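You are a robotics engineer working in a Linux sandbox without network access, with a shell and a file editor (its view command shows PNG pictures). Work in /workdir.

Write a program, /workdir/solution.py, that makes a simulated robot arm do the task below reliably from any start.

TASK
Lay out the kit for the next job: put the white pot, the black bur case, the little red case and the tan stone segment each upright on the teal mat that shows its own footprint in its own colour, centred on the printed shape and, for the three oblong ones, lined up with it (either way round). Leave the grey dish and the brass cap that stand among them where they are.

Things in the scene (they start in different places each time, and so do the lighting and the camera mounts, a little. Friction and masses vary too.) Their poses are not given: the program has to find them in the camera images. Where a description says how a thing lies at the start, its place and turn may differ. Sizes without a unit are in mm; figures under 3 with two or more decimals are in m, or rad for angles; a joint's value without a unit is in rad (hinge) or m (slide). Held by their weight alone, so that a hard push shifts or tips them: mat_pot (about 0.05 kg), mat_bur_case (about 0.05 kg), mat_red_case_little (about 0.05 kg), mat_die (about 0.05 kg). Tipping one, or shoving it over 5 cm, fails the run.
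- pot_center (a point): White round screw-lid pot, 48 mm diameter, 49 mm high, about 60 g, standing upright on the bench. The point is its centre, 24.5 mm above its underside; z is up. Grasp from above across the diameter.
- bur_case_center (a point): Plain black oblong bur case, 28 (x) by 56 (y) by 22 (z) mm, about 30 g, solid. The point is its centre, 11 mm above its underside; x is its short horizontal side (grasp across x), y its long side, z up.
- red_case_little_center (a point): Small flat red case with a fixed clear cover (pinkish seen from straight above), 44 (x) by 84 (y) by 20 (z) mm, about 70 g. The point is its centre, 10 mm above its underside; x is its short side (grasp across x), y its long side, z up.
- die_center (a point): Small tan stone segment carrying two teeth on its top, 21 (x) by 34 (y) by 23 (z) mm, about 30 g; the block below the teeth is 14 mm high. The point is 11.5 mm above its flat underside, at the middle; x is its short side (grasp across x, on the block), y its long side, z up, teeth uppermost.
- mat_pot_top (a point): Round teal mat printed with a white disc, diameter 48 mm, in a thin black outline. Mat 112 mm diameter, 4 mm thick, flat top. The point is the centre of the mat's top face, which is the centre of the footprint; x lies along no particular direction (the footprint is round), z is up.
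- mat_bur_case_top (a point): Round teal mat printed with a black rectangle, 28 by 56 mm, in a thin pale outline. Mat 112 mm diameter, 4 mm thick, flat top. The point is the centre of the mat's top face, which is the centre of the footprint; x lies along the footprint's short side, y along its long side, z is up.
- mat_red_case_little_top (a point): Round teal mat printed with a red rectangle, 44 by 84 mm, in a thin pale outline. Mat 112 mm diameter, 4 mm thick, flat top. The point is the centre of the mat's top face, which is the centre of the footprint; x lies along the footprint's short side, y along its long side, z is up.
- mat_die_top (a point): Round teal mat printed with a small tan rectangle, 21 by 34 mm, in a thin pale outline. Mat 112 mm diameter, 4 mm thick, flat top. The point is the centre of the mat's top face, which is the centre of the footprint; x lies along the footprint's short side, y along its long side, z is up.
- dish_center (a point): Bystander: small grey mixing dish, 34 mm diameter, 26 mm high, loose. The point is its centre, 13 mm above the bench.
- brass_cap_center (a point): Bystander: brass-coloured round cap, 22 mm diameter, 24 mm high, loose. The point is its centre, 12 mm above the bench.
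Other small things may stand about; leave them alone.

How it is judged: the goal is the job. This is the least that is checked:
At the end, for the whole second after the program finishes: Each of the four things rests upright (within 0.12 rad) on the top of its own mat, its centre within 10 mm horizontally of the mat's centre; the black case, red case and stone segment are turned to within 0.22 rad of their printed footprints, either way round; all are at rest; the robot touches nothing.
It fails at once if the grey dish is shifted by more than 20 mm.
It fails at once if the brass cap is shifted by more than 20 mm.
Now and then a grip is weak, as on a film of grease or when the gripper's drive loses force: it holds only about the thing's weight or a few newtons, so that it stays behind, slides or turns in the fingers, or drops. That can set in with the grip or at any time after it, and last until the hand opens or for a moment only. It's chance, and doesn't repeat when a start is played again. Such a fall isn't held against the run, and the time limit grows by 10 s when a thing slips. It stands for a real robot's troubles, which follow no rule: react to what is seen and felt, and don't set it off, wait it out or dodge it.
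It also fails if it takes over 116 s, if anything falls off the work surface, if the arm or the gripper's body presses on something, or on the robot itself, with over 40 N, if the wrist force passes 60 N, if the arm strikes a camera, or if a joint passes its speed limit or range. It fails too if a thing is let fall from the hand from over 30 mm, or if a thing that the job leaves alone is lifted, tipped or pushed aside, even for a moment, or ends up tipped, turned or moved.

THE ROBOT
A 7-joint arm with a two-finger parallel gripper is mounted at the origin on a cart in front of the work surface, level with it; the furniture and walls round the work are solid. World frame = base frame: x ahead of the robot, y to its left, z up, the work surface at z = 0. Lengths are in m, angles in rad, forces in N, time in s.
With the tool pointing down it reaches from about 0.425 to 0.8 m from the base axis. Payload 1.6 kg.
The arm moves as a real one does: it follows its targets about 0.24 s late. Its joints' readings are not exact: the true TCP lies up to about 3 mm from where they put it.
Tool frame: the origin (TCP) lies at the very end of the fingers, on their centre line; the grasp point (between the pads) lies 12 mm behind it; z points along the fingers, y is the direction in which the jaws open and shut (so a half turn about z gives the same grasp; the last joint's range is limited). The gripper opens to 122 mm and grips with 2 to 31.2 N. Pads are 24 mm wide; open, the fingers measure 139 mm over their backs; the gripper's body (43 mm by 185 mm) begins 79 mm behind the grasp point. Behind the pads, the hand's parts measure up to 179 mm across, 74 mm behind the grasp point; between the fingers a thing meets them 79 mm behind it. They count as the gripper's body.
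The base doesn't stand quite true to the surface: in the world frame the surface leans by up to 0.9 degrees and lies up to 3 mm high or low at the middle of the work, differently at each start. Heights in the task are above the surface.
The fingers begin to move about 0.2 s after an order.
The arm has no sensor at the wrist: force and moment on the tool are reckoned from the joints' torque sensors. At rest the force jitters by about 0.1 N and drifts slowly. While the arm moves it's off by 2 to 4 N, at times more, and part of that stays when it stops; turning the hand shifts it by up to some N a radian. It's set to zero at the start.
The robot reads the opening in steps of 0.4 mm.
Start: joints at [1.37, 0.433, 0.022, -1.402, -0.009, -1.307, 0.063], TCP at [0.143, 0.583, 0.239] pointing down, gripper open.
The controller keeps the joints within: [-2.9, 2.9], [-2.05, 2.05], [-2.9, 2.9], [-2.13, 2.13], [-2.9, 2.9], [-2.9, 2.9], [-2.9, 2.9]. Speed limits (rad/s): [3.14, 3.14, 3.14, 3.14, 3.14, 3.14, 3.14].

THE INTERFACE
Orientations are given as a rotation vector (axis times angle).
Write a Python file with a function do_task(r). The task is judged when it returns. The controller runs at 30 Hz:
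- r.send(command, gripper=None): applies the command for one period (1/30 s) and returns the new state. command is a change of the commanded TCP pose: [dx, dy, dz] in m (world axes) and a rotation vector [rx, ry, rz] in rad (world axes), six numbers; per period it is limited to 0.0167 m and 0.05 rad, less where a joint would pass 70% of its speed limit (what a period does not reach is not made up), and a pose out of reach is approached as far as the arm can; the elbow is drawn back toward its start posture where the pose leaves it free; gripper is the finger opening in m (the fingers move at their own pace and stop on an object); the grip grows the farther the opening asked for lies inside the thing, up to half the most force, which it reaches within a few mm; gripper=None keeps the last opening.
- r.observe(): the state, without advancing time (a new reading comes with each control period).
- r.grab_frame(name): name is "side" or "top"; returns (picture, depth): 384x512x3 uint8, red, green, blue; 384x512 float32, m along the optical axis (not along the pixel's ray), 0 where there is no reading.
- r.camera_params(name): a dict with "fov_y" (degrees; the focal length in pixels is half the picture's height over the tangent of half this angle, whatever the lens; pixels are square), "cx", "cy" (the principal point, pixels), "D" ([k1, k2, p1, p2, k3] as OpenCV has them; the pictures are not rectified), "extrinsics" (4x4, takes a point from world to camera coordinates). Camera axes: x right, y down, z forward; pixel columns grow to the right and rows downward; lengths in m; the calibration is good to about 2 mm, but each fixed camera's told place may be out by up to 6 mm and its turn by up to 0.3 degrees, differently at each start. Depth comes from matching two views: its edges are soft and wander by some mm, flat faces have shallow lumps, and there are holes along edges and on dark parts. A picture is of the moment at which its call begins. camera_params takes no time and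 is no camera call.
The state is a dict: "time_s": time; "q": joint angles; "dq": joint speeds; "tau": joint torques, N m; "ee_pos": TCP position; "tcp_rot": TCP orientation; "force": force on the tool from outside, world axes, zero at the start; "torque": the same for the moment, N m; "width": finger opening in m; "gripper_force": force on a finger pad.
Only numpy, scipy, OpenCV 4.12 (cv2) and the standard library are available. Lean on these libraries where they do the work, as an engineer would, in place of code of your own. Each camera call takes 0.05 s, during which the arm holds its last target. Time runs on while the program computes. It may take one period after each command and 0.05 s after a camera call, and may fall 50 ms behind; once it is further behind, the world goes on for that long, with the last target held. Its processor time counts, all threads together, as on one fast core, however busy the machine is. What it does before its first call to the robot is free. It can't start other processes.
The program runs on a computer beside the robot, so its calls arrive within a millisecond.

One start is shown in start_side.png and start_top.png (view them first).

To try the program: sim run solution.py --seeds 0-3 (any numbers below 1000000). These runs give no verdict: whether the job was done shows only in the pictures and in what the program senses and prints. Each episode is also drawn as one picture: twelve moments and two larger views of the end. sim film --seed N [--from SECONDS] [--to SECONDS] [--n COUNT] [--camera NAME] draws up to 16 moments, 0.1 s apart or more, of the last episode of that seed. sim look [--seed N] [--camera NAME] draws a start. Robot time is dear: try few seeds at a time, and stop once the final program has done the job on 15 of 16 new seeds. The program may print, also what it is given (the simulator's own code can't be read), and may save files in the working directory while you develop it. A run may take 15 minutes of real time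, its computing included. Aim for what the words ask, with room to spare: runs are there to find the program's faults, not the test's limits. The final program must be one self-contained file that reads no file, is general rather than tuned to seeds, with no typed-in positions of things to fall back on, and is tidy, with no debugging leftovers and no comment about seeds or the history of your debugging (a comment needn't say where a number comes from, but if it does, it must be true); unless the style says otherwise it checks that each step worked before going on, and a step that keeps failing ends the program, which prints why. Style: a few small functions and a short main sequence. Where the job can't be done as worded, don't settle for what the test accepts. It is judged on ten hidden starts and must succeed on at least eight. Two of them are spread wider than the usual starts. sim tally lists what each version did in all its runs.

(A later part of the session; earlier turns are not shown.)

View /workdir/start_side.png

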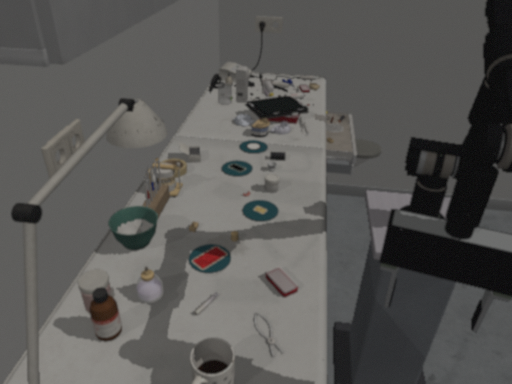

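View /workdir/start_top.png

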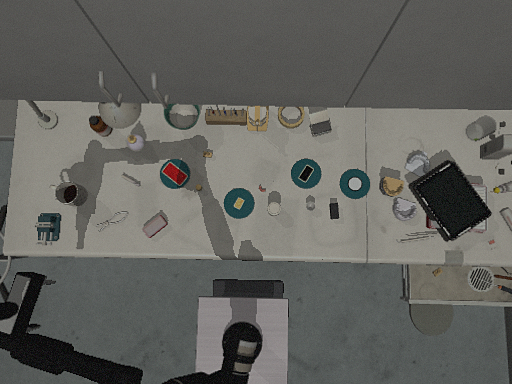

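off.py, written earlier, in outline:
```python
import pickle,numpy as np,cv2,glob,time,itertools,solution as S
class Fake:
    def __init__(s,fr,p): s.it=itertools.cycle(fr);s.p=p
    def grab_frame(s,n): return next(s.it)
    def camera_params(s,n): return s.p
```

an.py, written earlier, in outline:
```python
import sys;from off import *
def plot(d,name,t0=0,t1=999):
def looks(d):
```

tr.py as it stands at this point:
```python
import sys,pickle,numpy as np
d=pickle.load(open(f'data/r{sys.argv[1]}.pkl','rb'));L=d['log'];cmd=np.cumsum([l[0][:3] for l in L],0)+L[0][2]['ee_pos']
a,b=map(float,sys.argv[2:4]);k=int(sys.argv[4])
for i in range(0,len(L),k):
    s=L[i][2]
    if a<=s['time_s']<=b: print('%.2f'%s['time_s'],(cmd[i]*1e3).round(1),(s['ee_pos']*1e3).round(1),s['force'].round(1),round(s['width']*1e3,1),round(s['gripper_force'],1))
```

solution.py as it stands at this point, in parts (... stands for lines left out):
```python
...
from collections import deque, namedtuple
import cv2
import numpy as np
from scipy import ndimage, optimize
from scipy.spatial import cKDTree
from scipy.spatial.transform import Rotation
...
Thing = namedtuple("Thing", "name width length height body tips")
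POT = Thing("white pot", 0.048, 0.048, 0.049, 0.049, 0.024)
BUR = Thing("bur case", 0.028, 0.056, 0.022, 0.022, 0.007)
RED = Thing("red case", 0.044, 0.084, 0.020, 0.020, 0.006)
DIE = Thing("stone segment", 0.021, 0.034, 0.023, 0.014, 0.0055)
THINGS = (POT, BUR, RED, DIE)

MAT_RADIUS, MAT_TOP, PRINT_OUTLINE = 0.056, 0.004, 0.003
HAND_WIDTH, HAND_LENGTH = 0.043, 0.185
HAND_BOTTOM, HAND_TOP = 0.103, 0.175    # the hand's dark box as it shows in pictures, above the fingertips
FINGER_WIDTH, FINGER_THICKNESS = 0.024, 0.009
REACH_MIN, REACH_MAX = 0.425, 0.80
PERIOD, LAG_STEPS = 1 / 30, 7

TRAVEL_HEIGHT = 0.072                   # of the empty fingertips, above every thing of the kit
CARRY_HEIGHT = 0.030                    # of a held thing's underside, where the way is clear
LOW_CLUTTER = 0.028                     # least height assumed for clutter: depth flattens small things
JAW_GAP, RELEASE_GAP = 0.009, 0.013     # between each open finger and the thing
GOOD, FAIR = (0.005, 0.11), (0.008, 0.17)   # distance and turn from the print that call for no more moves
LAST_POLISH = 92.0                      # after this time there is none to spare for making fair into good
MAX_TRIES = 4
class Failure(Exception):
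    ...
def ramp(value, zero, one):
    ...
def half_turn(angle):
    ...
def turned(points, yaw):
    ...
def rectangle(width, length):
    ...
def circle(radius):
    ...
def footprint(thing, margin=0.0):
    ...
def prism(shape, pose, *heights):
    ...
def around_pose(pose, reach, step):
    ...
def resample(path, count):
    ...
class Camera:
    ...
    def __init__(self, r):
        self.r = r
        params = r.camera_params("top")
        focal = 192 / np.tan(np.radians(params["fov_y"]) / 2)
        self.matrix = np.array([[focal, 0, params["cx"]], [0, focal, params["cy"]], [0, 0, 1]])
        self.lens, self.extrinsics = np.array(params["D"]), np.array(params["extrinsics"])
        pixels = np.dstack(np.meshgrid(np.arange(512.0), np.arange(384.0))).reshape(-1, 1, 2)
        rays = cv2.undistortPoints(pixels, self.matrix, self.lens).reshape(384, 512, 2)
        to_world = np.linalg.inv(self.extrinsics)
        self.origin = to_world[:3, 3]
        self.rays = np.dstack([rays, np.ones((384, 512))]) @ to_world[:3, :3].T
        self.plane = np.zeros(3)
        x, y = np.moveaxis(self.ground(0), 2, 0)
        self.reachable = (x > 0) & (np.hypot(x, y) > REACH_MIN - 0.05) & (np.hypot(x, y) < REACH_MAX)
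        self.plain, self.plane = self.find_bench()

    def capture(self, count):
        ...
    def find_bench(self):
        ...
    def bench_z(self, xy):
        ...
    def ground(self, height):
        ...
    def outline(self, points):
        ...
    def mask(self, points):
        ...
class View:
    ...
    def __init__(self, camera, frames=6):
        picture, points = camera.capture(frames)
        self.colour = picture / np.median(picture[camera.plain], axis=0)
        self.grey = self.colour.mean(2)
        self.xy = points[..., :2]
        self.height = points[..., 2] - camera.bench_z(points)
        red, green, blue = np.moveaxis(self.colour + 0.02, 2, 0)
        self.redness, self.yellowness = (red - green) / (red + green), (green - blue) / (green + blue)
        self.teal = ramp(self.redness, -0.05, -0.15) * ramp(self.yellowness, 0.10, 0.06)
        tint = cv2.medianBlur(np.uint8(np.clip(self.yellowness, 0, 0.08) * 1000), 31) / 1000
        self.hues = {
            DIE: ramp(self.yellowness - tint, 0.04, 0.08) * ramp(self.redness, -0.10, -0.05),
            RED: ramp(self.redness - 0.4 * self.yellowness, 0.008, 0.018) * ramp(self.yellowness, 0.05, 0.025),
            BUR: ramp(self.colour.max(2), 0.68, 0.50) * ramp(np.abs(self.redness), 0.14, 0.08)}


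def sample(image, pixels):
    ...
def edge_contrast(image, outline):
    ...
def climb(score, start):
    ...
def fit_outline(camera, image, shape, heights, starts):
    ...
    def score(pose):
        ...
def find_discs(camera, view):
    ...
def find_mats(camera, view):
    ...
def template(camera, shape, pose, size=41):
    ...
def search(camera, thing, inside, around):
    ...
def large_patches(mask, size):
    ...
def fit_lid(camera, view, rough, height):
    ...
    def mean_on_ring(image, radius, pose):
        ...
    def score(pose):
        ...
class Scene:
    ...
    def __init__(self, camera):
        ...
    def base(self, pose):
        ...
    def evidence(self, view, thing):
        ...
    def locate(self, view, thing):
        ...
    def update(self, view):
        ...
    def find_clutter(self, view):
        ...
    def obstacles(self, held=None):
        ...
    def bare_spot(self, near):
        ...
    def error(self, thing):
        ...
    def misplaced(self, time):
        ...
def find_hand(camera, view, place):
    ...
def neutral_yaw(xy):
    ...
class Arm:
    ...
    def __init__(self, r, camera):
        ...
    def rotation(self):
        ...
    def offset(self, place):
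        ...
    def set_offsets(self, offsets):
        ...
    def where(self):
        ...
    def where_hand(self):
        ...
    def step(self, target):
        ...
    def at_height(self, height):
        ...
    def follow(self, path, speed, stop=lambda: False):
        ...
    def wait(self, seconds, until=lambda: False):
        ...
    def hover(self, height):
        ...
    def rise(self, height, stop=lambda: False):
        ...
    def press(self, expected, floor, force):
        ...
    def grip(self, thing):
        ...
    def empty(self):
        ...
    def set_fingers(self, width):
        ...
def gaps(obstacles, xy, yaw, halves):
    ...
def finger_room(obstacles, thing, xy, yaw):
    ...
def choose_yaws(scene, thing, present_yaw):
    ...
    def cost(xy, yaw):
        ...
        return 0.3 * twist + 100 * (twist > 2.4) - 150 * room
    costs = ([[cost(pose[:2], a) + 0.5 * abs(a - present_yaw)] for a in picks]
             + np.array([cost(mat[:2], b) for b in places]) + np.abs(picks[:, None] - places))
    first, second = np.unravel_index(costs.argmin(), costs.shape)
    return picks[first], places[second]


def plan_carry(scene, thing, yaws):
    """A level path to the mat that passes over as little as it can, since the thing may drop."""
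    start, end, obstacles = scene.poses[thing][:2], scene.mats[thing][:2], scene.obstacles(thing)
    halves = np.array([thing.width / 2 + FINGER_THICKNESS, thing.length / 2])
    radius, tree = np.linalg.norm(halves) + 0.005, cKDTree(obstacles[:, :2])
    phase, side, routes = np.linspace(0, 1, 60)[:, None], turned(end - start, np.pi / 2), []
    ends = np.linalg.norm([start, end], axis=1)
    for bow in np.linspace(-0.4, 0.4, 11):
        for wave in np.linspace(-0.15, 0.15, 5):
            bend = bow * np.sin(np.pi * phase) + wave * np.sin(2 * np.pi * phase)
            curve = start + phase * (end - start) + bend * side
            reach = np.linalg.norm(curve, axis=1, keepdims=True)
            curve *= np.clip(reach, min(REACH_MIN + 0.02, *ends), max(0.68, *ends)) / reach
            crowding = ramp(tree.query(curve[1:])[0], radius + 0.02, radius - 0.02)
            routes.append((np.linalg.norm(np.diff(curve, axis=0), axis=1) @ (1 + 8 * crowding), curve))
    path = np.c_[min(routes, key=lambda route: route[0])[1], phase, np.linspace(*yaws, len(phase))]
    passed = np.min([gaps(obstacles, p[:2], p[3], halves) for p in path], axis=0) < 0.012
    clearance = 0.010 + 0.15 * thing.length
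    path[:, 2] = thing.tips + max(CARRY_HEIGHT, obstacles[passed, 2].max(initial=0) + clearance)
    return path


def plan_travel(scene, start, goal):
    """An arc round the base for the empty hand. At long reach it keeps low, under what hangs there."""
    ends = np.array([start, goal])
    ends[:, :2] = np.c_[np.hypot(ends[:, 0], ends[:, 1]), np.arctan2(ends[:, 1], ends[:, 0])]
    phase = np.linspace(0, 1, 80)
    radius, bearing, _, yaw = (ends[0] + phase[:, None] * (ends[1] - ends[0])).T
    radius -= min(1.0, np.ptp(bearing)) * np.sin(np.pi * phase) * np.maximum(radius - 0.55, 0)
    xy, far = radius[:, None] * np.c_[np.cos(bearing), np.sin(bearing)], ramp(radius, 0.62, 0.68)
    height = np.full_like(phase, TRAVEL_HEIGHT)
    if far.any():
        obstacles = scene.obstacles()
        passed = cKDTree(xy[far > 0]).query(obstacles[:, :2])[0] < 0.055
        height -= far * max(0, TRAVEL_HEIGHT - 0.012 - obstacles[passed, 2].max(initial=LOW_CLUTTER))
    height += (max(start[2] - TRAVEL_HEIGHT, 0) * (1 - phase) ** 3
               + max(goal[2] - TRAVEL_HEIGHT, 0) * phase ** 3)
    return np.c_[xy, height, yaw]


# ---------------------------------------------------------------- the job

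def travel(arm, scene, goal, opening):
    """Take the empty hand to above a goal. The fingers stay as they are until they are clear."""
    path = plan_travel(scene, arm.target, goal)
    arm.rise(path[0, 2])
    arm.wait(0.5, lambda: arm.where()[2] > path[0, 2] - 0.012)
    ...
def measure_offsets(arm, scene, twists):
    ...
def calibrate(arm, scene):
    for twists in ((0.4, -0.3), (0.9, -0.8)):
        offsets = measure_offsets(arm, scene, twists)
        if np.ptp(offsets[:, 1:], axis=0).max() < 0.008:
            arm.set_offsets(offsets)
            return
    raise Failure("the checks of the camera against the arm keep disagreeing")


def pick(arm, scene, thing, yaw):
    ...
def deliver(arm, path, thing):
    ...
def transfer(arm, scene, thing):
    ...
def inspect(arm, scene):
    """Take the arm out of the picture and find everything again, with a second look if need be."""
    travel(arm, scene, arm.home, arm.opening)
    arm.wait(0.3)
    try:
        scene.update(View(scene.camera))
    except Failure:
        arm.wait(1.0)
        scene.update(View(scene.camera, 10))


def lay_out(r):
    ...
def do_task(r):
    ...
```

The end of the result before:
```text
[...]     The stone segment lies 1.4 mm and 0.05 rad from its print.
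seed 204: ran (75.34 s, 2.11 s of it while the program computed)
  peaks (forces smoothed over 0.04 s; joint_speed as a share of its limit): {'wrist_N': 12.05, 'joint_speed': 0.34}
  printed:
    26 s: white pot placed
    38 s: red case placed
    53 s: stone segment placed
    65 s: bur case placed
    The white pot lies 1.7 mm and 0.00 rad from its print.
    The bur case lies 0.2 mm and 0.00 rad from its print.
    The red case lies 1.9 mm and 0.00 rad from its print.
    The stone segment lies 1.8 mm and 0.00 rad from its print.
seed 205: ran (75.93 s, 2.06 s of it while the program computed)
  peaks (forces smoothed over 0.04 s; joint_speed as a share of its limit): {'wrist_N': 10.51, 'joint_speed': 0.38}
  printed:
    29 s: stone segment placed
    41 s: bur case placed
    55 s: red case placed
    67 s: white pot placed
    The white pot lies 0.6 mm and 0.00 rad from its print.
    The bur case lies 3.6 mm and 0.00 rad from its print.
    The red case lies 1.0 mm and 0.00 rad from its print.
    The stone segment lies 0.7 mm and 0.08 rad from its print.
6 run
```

```bash
cd /workdir; sim run solution.py --seeds 206-210 | grep -v -e drawn -e printed; grep -n '^def \|^class ' solution.py | awk -F'[ (:]' '{print $3}' | sort | uniq -d
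```

```text
seed 206: ran (79.38 s, 2.05 s of it while the program computed)
  peaks (forces smoothed over 0.04 s; joint_speed as a share of its limit): {'wrist_N': 10.65, 'joint_speed': 0.36}
    28 s: red case placed
    40 s: white pot placed
    55 s: bur case placed
    71 s: stone segment placed
    The white pot lies 3.1 mm and 0.00 rad from its print.
    The bur case lies 1.1 mm and 0.02 rad from its print.
    The red case lies 1.5 mm and 0.00 rad from its print.
    The stone segment lies 0.6 mm and 0.02 rad from its print.
seed 207: ran (69.64 s, 2.01 s of it while the program computed)
  peaks (forces smoothed over 0.04 s; joint_speed as a share of its limit): {'wrist_N': 11.34, 'joint_speed': 0.37}
    30 s: red case placed
    41 s: white pot placed
    51 s: stone segment placed
    63 s: bur case placed
    The white pot lies 1.6 mm and 0.00 rad from its print.
    The bur case lies 0.5 mm and 0.02 rad from its print.
    The red case lies 1.6 mm and 0.02 rad from its print.
    The stone segment lies 0.7 mm and 0.02 rad from its print.
seed 208: ran (72.91 s, 1.94 s of it while the program computed)
  peaks (forces smoothed over 0.04 s; joint_speed as a share of its limit): {'wrist_N': 12.75, 'joint_speed': 0.39}
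    28 s: stone segment placed
    42 s: white pot placed
    53 s: bur case placed
    66 s: red case placed
    The white pot lies 3.8 mm and 0.00 rad from its print.
    The bur case lies 1.1 mm and 0.02 rad from its print.
    The red case lies 1.1 mm and 0.01 rad from its print.
    The stone segment lies 0.3 mm and 0.01 rad from its print.
seed 209: ran (91.11 s, 3.08 s of it while the program computed)
  peaks (forces smoothed over 0.04 s; joint_speed as a share of its limit): {'wrist_N': 9.55, 'joint_speed': 0.4}
    22 s: bur case slipped
    42 s: white pot placed
    52 s: bur case placed
    68 s: red case placed
    83 s: stone segment placed
    The white pot lies 2.2 mm and 0.00 rad from its print.
    The bur case lies 3.6 mm and 0.01 rad from its print.
    The red case lies 1.2 mm and 0.01 rad from its print.
    The stone segment lies 0.7 mm and 0.02 rad from its print.
seed 210: ran (75.54 s, 2.14 s of it while the program computed)
  peaks (forces smoothed over 0.04 s; joint_speed as a share of its limit): {'wrist_N': 7.89, 'joint_speed': 0.27}
    28 s: stone segment placed
    44 s: red case placed
    55 s: bur case placed
    67 s: white pot placed
    The white pot lies 1.5 mm and 0.00 rad from its print.
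    The bur case lies 2.0 mm and 0.01 rad from its print.
    The red case lies 1.1 mm and 0.00 rad from its print.
    The stone segment lies 1.5 mm and 0.00 rad from its print.
5 run
```

```bash
cd /workdir; sim run solution.py --seeds 211-215 | grep -v -e drawn -e printed; sim tally | tail -8
python3 - <<'E'
import cv2,glob,numpy as np
o=[]
for s in range(200,216):
    im=cv2.imread(glob.glob(f'pics/film_*_{s}.png')[0]);q=cv2.resize(im[835:1010,770:1010],None,fx=1.9,fy=1.9,interpolation=cv2.INTER_CUBIC);cv2.putText(q,str(s),(5,20),0,.7,(0,0,255),2);o.append(q)
cv2.imwrite('all.png',np.vstack([np.hstack(o[i:i+4]) for i in range(0,16,4)]))
E
```

View /workdir/all.png

```text
seed 211: ran (72.96 s, 1.93 s of it while the program computed)
  peaks (forces smoothed over 0.04 s; joint_speed as a share of its limit): {'wrist_N': 11.42, 'joint_speed': 0.42}
    27 s: red case placed
    41 s: white pot placed
    54 s: stone segment placed
    66 s: bur case placed
    The white pot lies 1.7 mm and 0.00 rad from its print.
    The bur case lies 0.3 mm and 0.02 rad from its print.
    The red case lies 1.3 mm and 0.00 rad from its print.
    The stone segment lies 0.9 mm and 0.04 rad from its print.
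seed 212: stopped at 66.05 s: joint 7 passed its speed limit (66.05 s, 1.03 s of it while the program computed)
  peaks (forces smoothed over 0.04 s; joint_speed as a share of its limit): {'wrist_N': 31.74, 'joint_speed': 2.91}
    29 s: red case placed
    42 s: white pot placed
    55 s: bur case placed
seed 213: ran (73.54 s, 1.94 s of it while the program computed)
  peaks (forces smoothed over 0.04 s; joint_speed as a share of its limit): {'wrist_N': 8.81, 'joint_speed': 0.35}
    27 s: red case placed
    42 s: stone segment placed
    53 s: bur case placed
    66 s: white pot placed
    The white pot lies 0.7 mm and 0.00 rad from its print.
    The bur case lies 2.7 mm and 0.08 rad from its print.
    The red case lies 0.7 mm and 0.01 rad from its print.
    The stone segment lies 1.6 mm and 0.07 rad from its print.
seed 214: ran (85.93 s, 2.92 s of it while the program computed)
  peaks (forces smoothed over 0.04 s; joint_speed as a share of its limit): {'wrist_N': 12.0, 'joint_speed': 0.39}
    27 s: red case placed
    39 s: stone segment placed
    51 s: bur case placed
    58 s: white pot slipped
    79 s: white pot placed
    The white pot lies 1.6 mm and 0.00 rad from its print.
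    The bur case lies 1.8 mm and 0.01 rad from its print.
    The red case lies 1.9 mm and 0.02 rad from its print.
    The stone segment lies 0.5 mm and 0.03 rad from its print.
seed 215: ran (98.82 s, 2.99 s of it while the program computed)
  peaks (forces smoothed over 0.04 s; joint_speed as a share of its limit): {'wrist_N': 10.54, 'joint_speed': 0.38}
    25 s: red case placed
    36 s: stone segment placed
    51 s: white pot placed
    67 s: bur case placed
    83 s: white pot placed
    92 s: red case placed
    The white pot lies 1.3 mm and 0.00 rad from its print.
    The bur case lies 2.0 mm and 0.03 rad from its print.
    The red case lies 1.2 mm and 0.01 rad from its print.
    The stone segment lies 1.0 mm and 0.03 rad from its print.
5 run
version 5, dev.py: 4 runs, on seeds 2-5; peak wrist force 11 N, highest fall 0 mm, largest shift of a thing to be left alone 0 mm
version 6, dev.py: 1 runs, on seeds 6; peak wrist force 12 N, highest fall 0 mm, largest shift of a thing to be left alone 0 mm
version 7, dev.py: 1 runs, on seeds 11; peak wrist force 8 N, highest fall 19 mm, largest shift of a thing to be left alone 0 mm
version 8, solution.py: 4 runs, on seeds 16,28,33,44; peak wrist force 33 N, highest fall 2 mm, largest shift of a thing to be left alone 0 mm
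version 9, dev.py: 2 runs, on seeds 28,44; peak wrist force 9 N, highest fall 0 mm, largest shift of a thing to be left alone 0 mm
version 10, solution.py: 4 runs, on seeds 100-103; peak wrist force 13 N, highest fall 0 mm, largest shift of a thing to be left alone 0 mm
version 11, dev.py: 1 runs, on seeds 100; peak wrist force 11 N, highest fall 0 mm, largest shift of a thing to be left alone 0 mm
version 12, solution.py as it stands: 16 runs, on seeds 200-215; peak wrist force 32 N, highest fall 6 mm, largest shift of a thing to be left alone 0 mm
```

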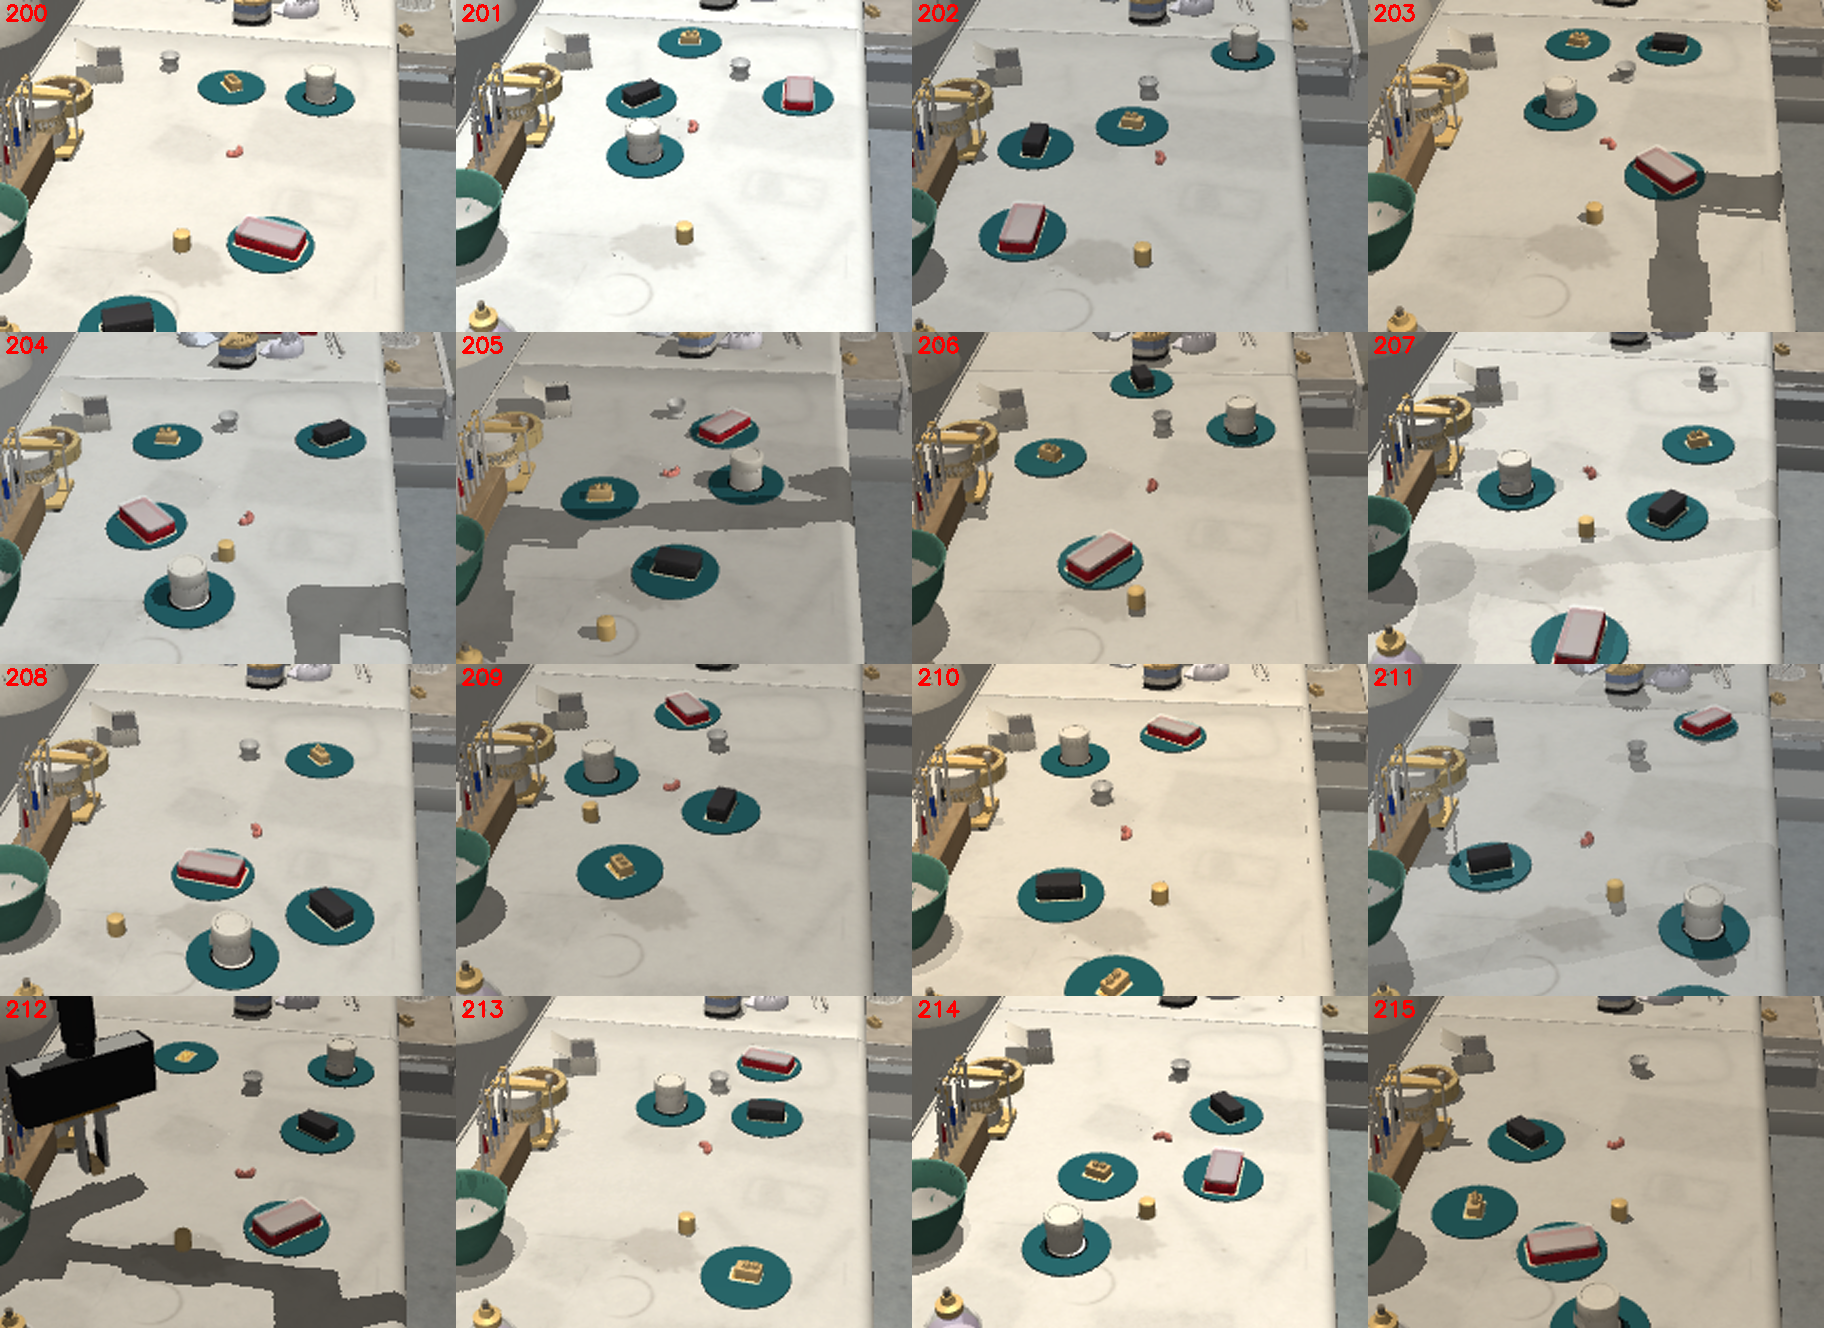

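```bash
cd /workdir; sim film --seed 212 --from 63 --to 66.1 --n 4 --camera top;  sim film --seed 212 --from 64.5 --to 66.1 --n 4; sim film --seed 215 --from 21 --to 73 --n 4 --camera top
```

```text
picture: /workdir/pics/part_3_212.png
picture: /workdir/pics/part_4_212.png
picture: /workdir/pics/part_5_215.png
```

View /workdir/pics/part_3_212.png

View /workdir/pics/part_4_212.png

View /workdir/pics/part_5_215.png

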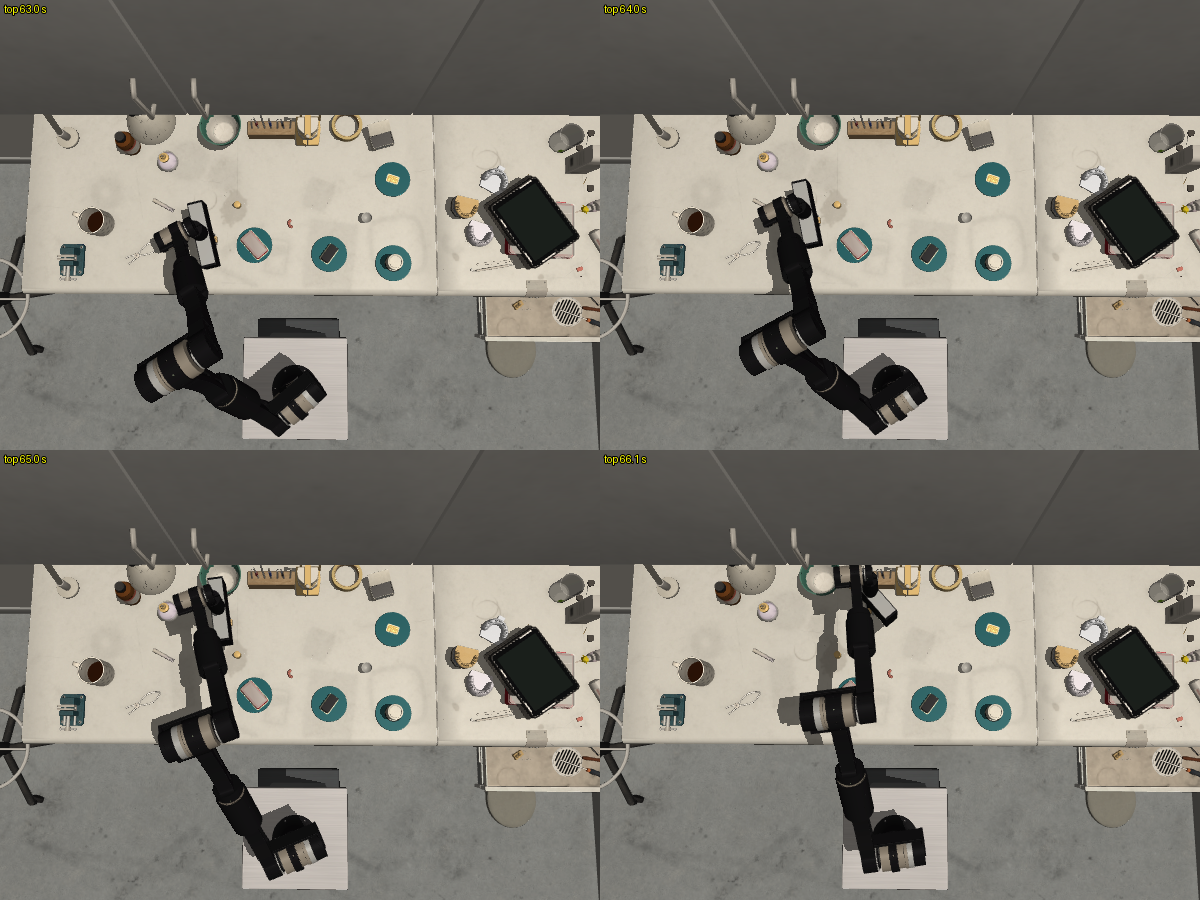

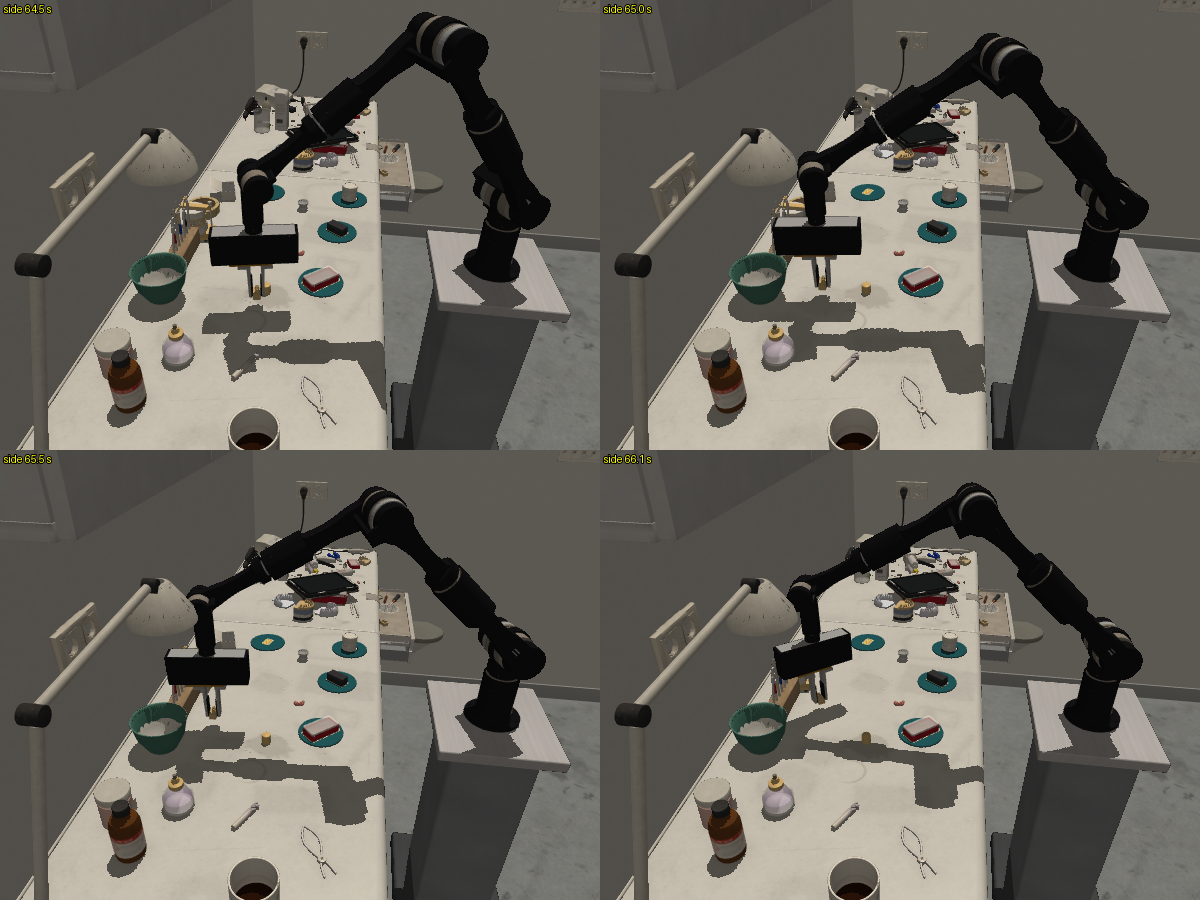

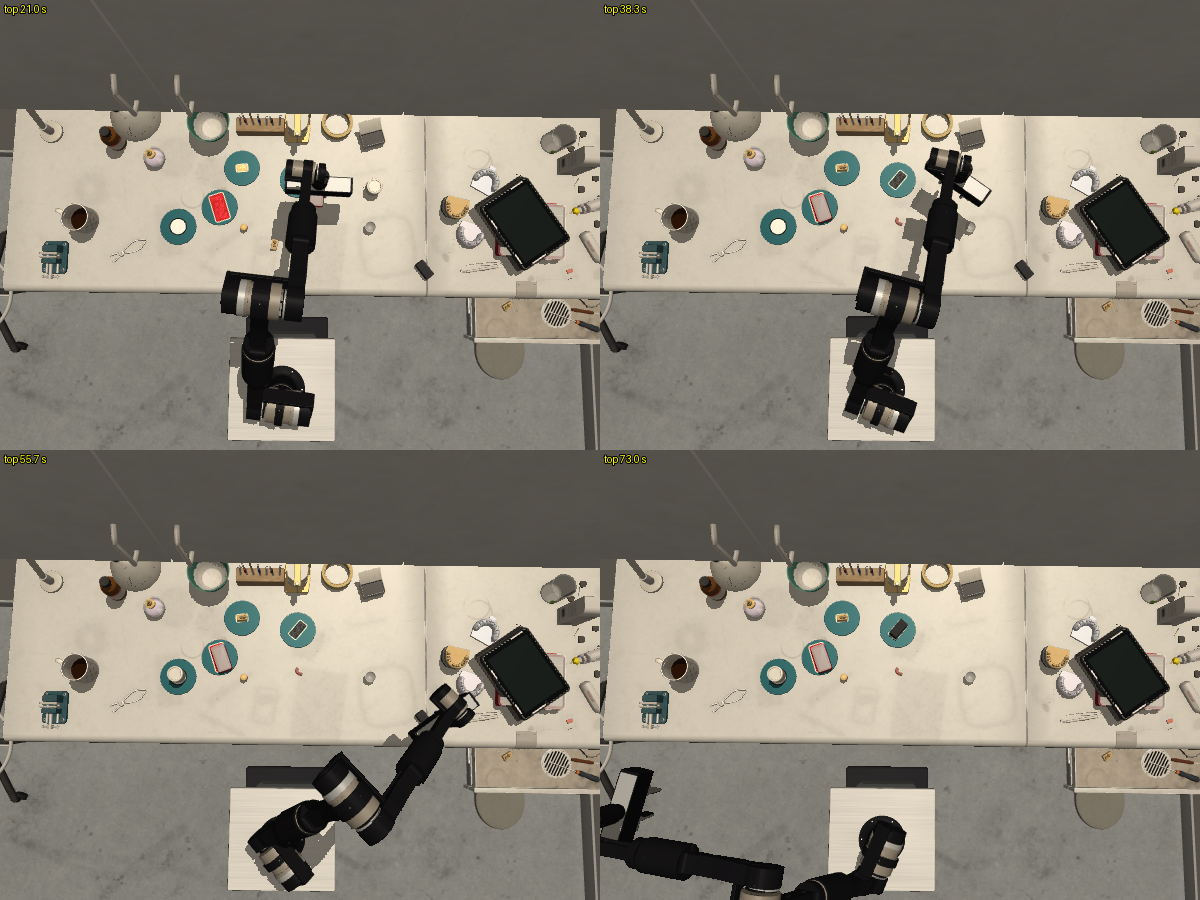

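```bash
cd /workdir; cp solution.py v12.py; python3 - <<'E'
s=open('solution.py').read()
def rep(a,b):
    global s
    assert s.count(a)==1,a
    s=s.replace(a,b)
rep("REACH_MIN, REACH_MAX = 0.425, 0.80\n","REACH_MIN, REACH_MAX = 0.425, 0.80\nREACH_FREE = 0.65                       # up to here the hand can turn clear of the back of the bench\n")
rep('''def plan_carry(''','''def drawn_in(curve, yaws):
    """A path along a curve that is far out only near its ends, and turns the hand in between."""
    phase, reach = np.linspace(0, 1, len(curve)), np.linalg.norm(curve, axis=1)
    first, last = np.maximum(reach[[0, -1]] - REACH_FREE, 0)
    limit = REACH_FREE + first * (1 - phase) ** 4 + last * phase ** 4
    sweep = np.linalg.norm(curve[-1] - curve[0]) + HAND_LENGTH / 2 * abs(yaws[1] - yaws[0])
    drawn = reach - ramp(sweep, 0.02, 0.10) * np.maximum(reach - limit, 0)
    yaw = yaws[0] + (yaws[1] - yaws[0]) * (1 - np.cos(np.pi * phase)) / 2
    return np.c_[curve * (drawn / reach)[:, None], np.zeros(len(curve)), yaw]


def plan_carry(''')
i=s.index("    ends = np.linalg.norm([start, end], axis=1)");j=s.index("    passed = np.min([gaps")
s=s[:i]+'''    inner = min(REACH_MIN + 0.02, np.linalg.norm(start), np.linalg.norm(end))
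    for bow in np.linspace(-0.4, 0.4, 11):
        for wave in np.linspace(-0.15, 0.15, 5):
            bend = bow * np.sin(np.pi * phase) + wave * np.sin(2 * np.pi * phase)
            curve = start + phase * (end - start) + bend * side
            path = drawn_in(curve * np.maximum(inner / np.linalg.norm(curve, axis=1)[:, None], 1), yaws)
            steps = np.linalg.norm(np.diff(path[:, :2], axis=0), axis=1)
            crowding = ramp(tree.query(path[1:, :2])[0], radius + 0.02, radius - 0.02)
            routes.append((steps @ (1 + 8 * crowding), path))
    path = min(routes, key=lambda route: route[0])[1]
'''+s[j:]
i=s.index("    ends = np.array([start, goal])");j=s.index("# ---------------------------------------------------------------- the job")
s=s[:i]+'''    (x, y), phase = np.array([start[:2], goal[:2]]).T, np.linspace(0, 1, 80)
    radius, bearing = np.linspace(*np.hypot(x, y), 80), np.linspace(*np.arctan2(y, x), 80)
    radius -= min(1.0, np.ptp(bearing)) * np.sin(np.pi * phase) * np.maximum(radius - 0.55, 0)
    path = drawn_in(radius[:, None] * np.c_[np.cos(bearing), np.sin(bearing)], (start[3], goal[3]))
    far = ramp(np.linalg.norm(path[:, :2], axis=1), 0.62, 0.68)
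    path[:, 2] = (TRAVEL_HEIGHT + max(start[2] - TRAVEL_HEIGHT, 0) * (1 - phase) ** 3
                  + max(goal[2] - TRAVEL_HEIGHT, 0) * phase ** 3)
    if far.any():
        obstacles = scene.obstacles()
        passed = cKDTree(path[far > 0, :2]).query(obstacles[:, :2])[0] < 0.055
        path[:, 2] -= far * max(0, TRAVEL_HEIGHT - 0.012 - obstacles[passed, 2].max(initial=LOW_CLUTTER))
    return path


'''+s[j:]
rep("params[\"cy\"]], [0, 0, 1]])","params[\"cy\"]], [0, 0, 1]])")
rep('''            RED: ramp(self.redness - 0.4 * self.yellowness, 0.008, 0.018) * ramp(self.yellowness, 0.05, 0.025),''','''            RED: (ramp(self.redness - 0.4 * self.yellowness, 0.008, 0.018)
                  * ramp(self.yellowness, 0.05, 0.025)),''')
open('solution.py','w').write(s)
E
cat > paths.py <<'E'
from off import *
import v12
def fwd(p): return p[:,0]+np.abs(np.cos(p[:,3]))*.0925+np.abs(np.sin(p[:,3]))*.0215
rng=np.random.default_rng(0);out={}
def rnd():
    while True:
        p=np.r_[rng.uniform(.33,.71),rng.uniform(-.42,.36),rng.uniform(-1.57,1.57)]
        if .43<np.hypot(*p[:2])<.76 and fwd(np.r_[p[:2],0,p[2]][None])[0]<.78: return p
d=pickle.load(open('data/p1.pkl','rb'))
for M in (v12,S):
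    sc=M.Scene(M.Camera(Fake(d['top'],d['top_p'])));rng=np.random.default_rng(0);c=[];t=[];j=[]
    for k in range(600):
        sc.poses[M.DIE],sc.mats[M.DIE]=rnd(),rnd();y=M.choose_yaws(sc,M.DIE,-1.5);p=M.plan_carry(sc,M.DIE,y);c.append(fwd(p).max())
        assert np.allclose(p[0,:2],sc.poses[M.DIE][:2]) and np.allclose(p[-1,[0,1,3]],[*sc.mats[M.DIE][:2],y[1]])
        q=M.plan_travel(sc,p[0]*[1,1,0,1],p[-1]*[1,1,0,1]);t.append(fwd(q).max());assert np.allclose(q[-1,[0,1,3]],p[-1,[0,1,3]])
        j.append(np.hypot(q[:,0],q[:,1]).min())
    c,t=np.array(c),np.array(t);print(M.__name__,'carry max %.3f n>.785 %d | travel max %.3f n %d'%(c.max(),(c>.785).sum(),t.max(),(t>.785).sum()),min(j))
E
python3 paths.py; python3 off2.py | grep -o '\[([0-9].*' | head -23
sed 's/        offsets = measure_offsets(arm, scene, twists)/&; print(offsets.round(4))/; s/^        scene.update(View(scene.camera))$/&; print([(scene.poses[t]-scene.mats[t]).round(4) for t in THINGS])/' solution.py | cat - wrap.txt > dev.py; sim run dev.py --seeds 212; sim run dev.py --seeds 215
```

```text
v12 carry max 0.812 n>.785 8 | travel max 0.780 n 0 0.4308066391263947
solution carry max 0.780 n>.785 0 | travel max 0.780 n 0 0.4308066391263947
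[(30, 233), (30, 55), (30, 22), (30, 59)]
[(45, 126), (30, 43), (30, 26), (30, 20)]
[(40, 88), (30, 58), (30, 91), (30, 80)]
[(39, 56), (30, 74), (51, 78), (30, 70)]
[(30, 54), (30, 58), (30, 22), (43, 49)]
[(30, 73), (30, 108), (30, 44), (30, 36)]
[(30, 44), (30, 85), (30, 53), (30, 57)]
[(37, 23), (30, 99), (30, 12), (30, 32)]
[(30, 73), (46, 95), (30, 57), (30, 33)]
[(30, 36), (30, 85), (51, 139), (30, 72)]
[(30, 30), (30, 181), (46, 55), (64, 76)]
[(30, 75), (46, 105), (30, 25), (30, 74)]
[(30, 45), (30, 193), (30, 45), (30, 46)]
[(30, 30), (30, 98), (30, 61), (43, 70)]
[(39, 59), (30, 68), (30, 82), (30, 104)]
[(30, 43), (30, 59), (51, 23), (30, 47)]
[(30, 67), (30, 79), (30, 63), (43, 95)]
[(30, 64), (30, 133), (30, 106), (30, 69)]
[(30, 40), (46, 26), (30, 97), (30, 21)]
[(30, 87), (41, 126), (72, 88), (30, 74)]
[(30, 50), (30, 53), (30, 101), (30, 36)]
[(30, 93), (30, 102), (30, 56), (30, 60)]
[(30, 33), (30, 26), (30, 66), (30, 85)]
seed 212: ran (81.79 s, 2.16 s of it while the program computed)
  peaks (forces smoothed over 0.04 s; joint_speed as a share of its limit): {'wrist_N': 12.06, 'joint_speed': 0.42}
  printed:
    log 7eb4
    [[ 2.349e-01 -3.400e-03  2.000e-04  8.000e-04]
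     [-2.111e-01 -2.500e-03  1.000e-04  1.000e-03]]
    29 s: red case placed
    42 s: white pot placed
    55 s: bur case placed
    72 s: stone segment placed
    [array([0.0013, 0.0019, 0.    ]), array([-0.0001,  0.0022, -0.0471]), array([-0.0008, -0.0007, -0.0058]), array([-0.0007,  0.0005,  0.0527])]
    The white pot lies 2.3 mm and 0.00 rad from its print.
    The bur case lies 2.2 mm and 0.05 rad from its print.
    The red case lies 1.1 mm and 0.01 rad from its print.
    The stone segment lies 0.9 mm and 0.05 rad from its print.
seed 212 drawn, picture: /workdir/pics/film_58_212.png
1 run
seed 215: ran (92.2 s, 3.2 s of it while the program computed)
  peaks (forces smoothed over 0.04 s; joint_speed as a share of its limit): {'wrist_N': 11.29, 'joint_speed': 0.39}
  printed:
    log 26ad
    [[ 9.110e-02 -3.000e-04 -1.900e-03  8.800e-03]
     [-2.027e-01  2.000e-04 -1.500e-03  8.200e-03]]
    26 s: red case placed
    38 s: stone segment placed
    54 s: white pot placed
    70 s: bur case placed
    [array([ 0.0042, -0.0043,  0.    ]), array([-0.001 , -0.0014, -0.0096]), array([-0.0003,  0.0003,  0.005 ]), array([-0.001 , -0.0006, -0.0036])]
    86 s: white pot placed
    [array([0.0007, 0.0006, 0.    ]), array([-0.0009, -0.0014, -0.0133]), array([-0.0002, -0.    ,  0.0053]), array([-0.001 , -0.0006, -0.0078])]
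    The white pot lies 1.0 mm and 0.00 rad from its print.
    The bur case lies 1.7 mm and 0.01 rad from its print.
    The red case lies 0.2 mm and 0.01 rad from its print.
    The stone segment lies 1.1 mm and 0.01 rad from its print.
seed 215 drawn, picture: /workdir/pics/film_59_215.png
1 run
```

```bash
cd /workdir; cat > p3.py <<'E'
from an import *
d=pickle.load(open('data/r26ad.pkl','rb'));o=[]
def show(cam,sc,v):
    p=sc.poses[S.POT];i,a=sc.evidence(v,S.POT);q,m=S.search(cam,S.POT,i,a);h=.049+sc.base(p);print(p,q,m,sc.mats[S.POT])
    o.append(crop(cam,v,[cam.outline(S.prism(S.circle(.026),p,h))],14,16))
for cam,sc,v in replay(d):
    if not o: show(cam,sc,sc.first)
    sc.update(v);show(cam,sc,v)
cv2.imwrite('all.png',np.hstack(o))
E
python3 p3.py; python3 tr.py 26ad 43.5 46.5 4; python3 tr.py 26ad 51.5 55.5 4
```

View /workdir/all.png

```text
[ 0.6113 -0.2706 -0.    ] [ 0.6123 -0.2679  0.    ] 0.7309625 [0.4854 0.3329 0.    ]
[0.4896 0.3287 0.    ] [0.4876 0.3306 0.    ] 0.74517024 [0.4854 0.333  0.    ]
[0.486  0.3336 0.    ] [0.4876 0.3306 0.    ] 0.7368504 [0.4852 0.333  0.    ]
43.57 [ 604.8 -272.5   16.3] [ 610.8 -271.8   26.6] [ 2.5 -3.6  2.7] 65.9 0.0
43.70 [ 604.9 -272.5   16.2] [ 610.9 -271.8   25.6] [ 2.6 -3.5  2.8] 65.9 0.0
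43.83 [ 605.1 -272.6   16.2] [ 610.7 -271.7   25.1] [ 3.  -3.8  2.7] 65.9 0.0
43.97 [ 605.3 -272.7   16.3] [ 610.5 -271.6   24.7] [ 3.4 -3.8  2.8] 63.6 0.0
44.10 [ 605.6 -272.8   16.6] [ 610.4 -271.5   24.5] [ 3.6 -3.6  2.5] 47.5 15.6
44.23 [ 605.8 -272.9   16.8] [ 610.4 -271.5   24.5] [ 3.4 -3.6  2.8] 47.5 15.6
44.37 [ 606.1 -273.    18. ] [ 610.7 -271.7   24.6] [ 3.  -4.2  1.7] 47.5 15.6
44.50 [ 606.2 -273.1   20.8] [ 611.6 -272.1   25.4] [ 2.6 -3.9  2.4] 47.5 15.6
44.63 [ 606.2 -273.    24.7] [ 611.8 -272.2   26.3] [ 2.4 -3.5  2.8] 47.5 15.6
44.77 [ 606.1 -273.    30.6] [ 611.4 -272.    27.3] [ 3.  -3.3  2. ] 47.5 15.6
44.90 [ 606.2 -273.1   39.6] [ 610.7 -271.6   30. ] [ 4.5 -3.8  0.4] 47.5 15.6
45.03 [ 606.3 -273.1   52.7] [ 611.7 -272.1   39.7] [ 3.2 -3.   1.2] 47.5 15.6
45.17 [ 606.2 -273.1   61.5] [ 612.4 -272.5   52.4] [ 3.4 -3.3  0.6] 47.5 15.6
45.30 [ 605.9 -272.9   62.4] [ 613.  -272.8   63.9] [ 2.6 -3.3  1.3] 47.5 15.6
45.43 [ 605.4 -272.5   62.4] [ 612.7 -272.6   69.2] [ 3.6 -3.3  0.7] 47.5 15.6
45.57 [ 603.5 -270.4   62.5] [ 612.  -272.2   70.6] [ 3.  -4.4 -0. ] 47.5 15.6
45.70 [ 600.6 -266.9   62.5] [ 612.4 -271.7   72.3] [ 3.3 -3.2 -0.8] 47.5 15.6
45.83 [ 596.2 -261.7   62.6] [ 612.  -269.7   73.3] [ 4.3 -4.1  0.5] 47.5 15.6
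45.97 [ 590.4 -254.8   62.6] [ 607.  -264.8   72.4] [ 3.7 -3.3  0.7] 47.5 15.6
46.10 [ 583.2 -246.3   62.6] [ 601.2 -258.7   72. ] [ 4.4 -2.8  1.6] 47.5 15.6
46.23 [ 574.6 -236.3   62.7] [ 594.6 -251.1   72. ] [ 4.2 -3.2  1.9] 47.5 15.6
46.37 [ 564.7 -224.8   62.8] [ 586.8 -242.    72. ] [ 3.9 -4.   2.3] 47.5 15.6
46.50 [ 553.3 -212.1   62.9] [ 577.7 -231.5   72.1] [ 2.9 -4.8  0.7] 47.5 15.6
51.57 [478.6 330.   44.5] [487.8 332.5  63.4] [ 3.7 -4.5  1.4] 47.5 15.6
51.70 [477.9 329.6  39.1] [486.8 332.   58. ] [ 3.  -2.3  1.4] 47.5 15.6
51.83 [477.7 329.5  33.8] [485.3 330.9  52.2] [ 2.9 -3.3  1.8] 47.5 15.6
51.97 [477.7 329.6  28.8] [484.6 330.4  46.6] [ 5.3 -2.8  0.9] 47.5 15.6
52.10 [477.8 329.8  25.5] [484.3 330.3  41.4] [ 3.8 -2.7  2.1] 47.5 15.6
52.23 [478.  329.9  23.3] [484.2 330.3  37.2] [ 4.6 -3.1  1.8] 47.5 15.6
52.37 [478.2 330.1  21.7] [484.3 330.4  34.2] [ 3.8 -3.7  2.1] 47.5 15.6
52.50 [478.4 330.2  20.3] [484.5 330.6  32.1] [ 3.3 -3.1  1.4] 47.5 15.6
52.63 [478.5 330.3  18.8] [484.7 330.7  30.4] [ 4.1 -3.   1.9] 47.5 15.6
52.77 [478.6 330.4  17.3] [484.8 330.8  28.9] [ 3.9 -4.3  1.2] 47.5 15.6
52.90 [478.6 330.4  15.9] [484.9 330.9  27.4] [ 4.  -3.3  1.4] 47.5 15.6
53.03 [478.6 330.4  15. ] [485.2 330.9  26.5] [ 2.7 -3.7  3.7] 47.5 15.6
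53.17 [478.5 330.5  18. ] [485.7 331.1  26.4] [ 2.3 -4.1  6.9] 47.5 15.6
53.30 [478.4 330.4  18. ] [485.7 331.1  26.5] [ 2.6 -4.   6.3] 47.5 15.6
53.43 [478.2 330.4  18. ] [485.7 331.1  26.5] [ 3.5 -3.5  5.7] 47.5 15.6
53.57 [478.1 330.4  18.2] [484.3 330.8  25.6] [ 3.  -3.4  0.7] 59.7 0.0
53.70 [478.2 330.4  19. ] [484.8 331.3  25.6] [ 3.8 -4.5  0.6] 73.2 0.0
53.83 [478.3 330.4  21.6] [483.9 330.5  25.6] [ 3.8 -3.4  2. ] 73.9 0.0
53.97 [478.7 330.6  25.1] [482.5 329.3  25.7] [ 3.  -3.7  0.9] 73.9 0.0
54.10 [479.4 331.1  30.5] [481.9 328.7  27. ] [ 2.2 -4.2  1.2] 73.9 0.0
54.23 [480.1 331.6  38.6] [483.7 330.   33.1] [ 4.2 -3.8  1.3] 73.9 0.0
54.37 [480.3 331.7  50.9] [485.1 331.1  41.3] [ 4.3 -2.6  1.2] 73.9 0.0
54.50 [480.2 331.6  61.6] [486.  331.7  52.1] [ 3.2 -3.4  0.9] 73.9 0.0
54.63 [479.9 331.2  63.8] [486.7 332.2  63.5] [ 1.9 -3.7  0.3] 73.9 0.0
54.77 [481.8 326.5  63.8] [486.6 332.   69.9] [ 4.2 -3.4  1.8] 73.9 0.0
54.90 [486.3 316.1  63.8] [486.2 331.1  71.8] [ 4.3 -2.6  3.1] 62.0 0.0
55.03 [493.  300.   63.8] [490.2 325.4  73.3] [ 3.3 -3.7  1.9] 47.1 0.0
55.17 [501.3 278.1  63.8] [497.5 312.7  74.4] [ 4.1 -3.   2.8] 46.0 0.0
55.30 [510.5 250.8  63.9] [504.  293.   73.7] [ 2.8 -2.2  1.6] 46.0 0.0
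55.43 [519.8 218.7  64. ] [512.3 268.9  73.7] [ 2.8 -1.8  1.8] 46.0 0.0
```

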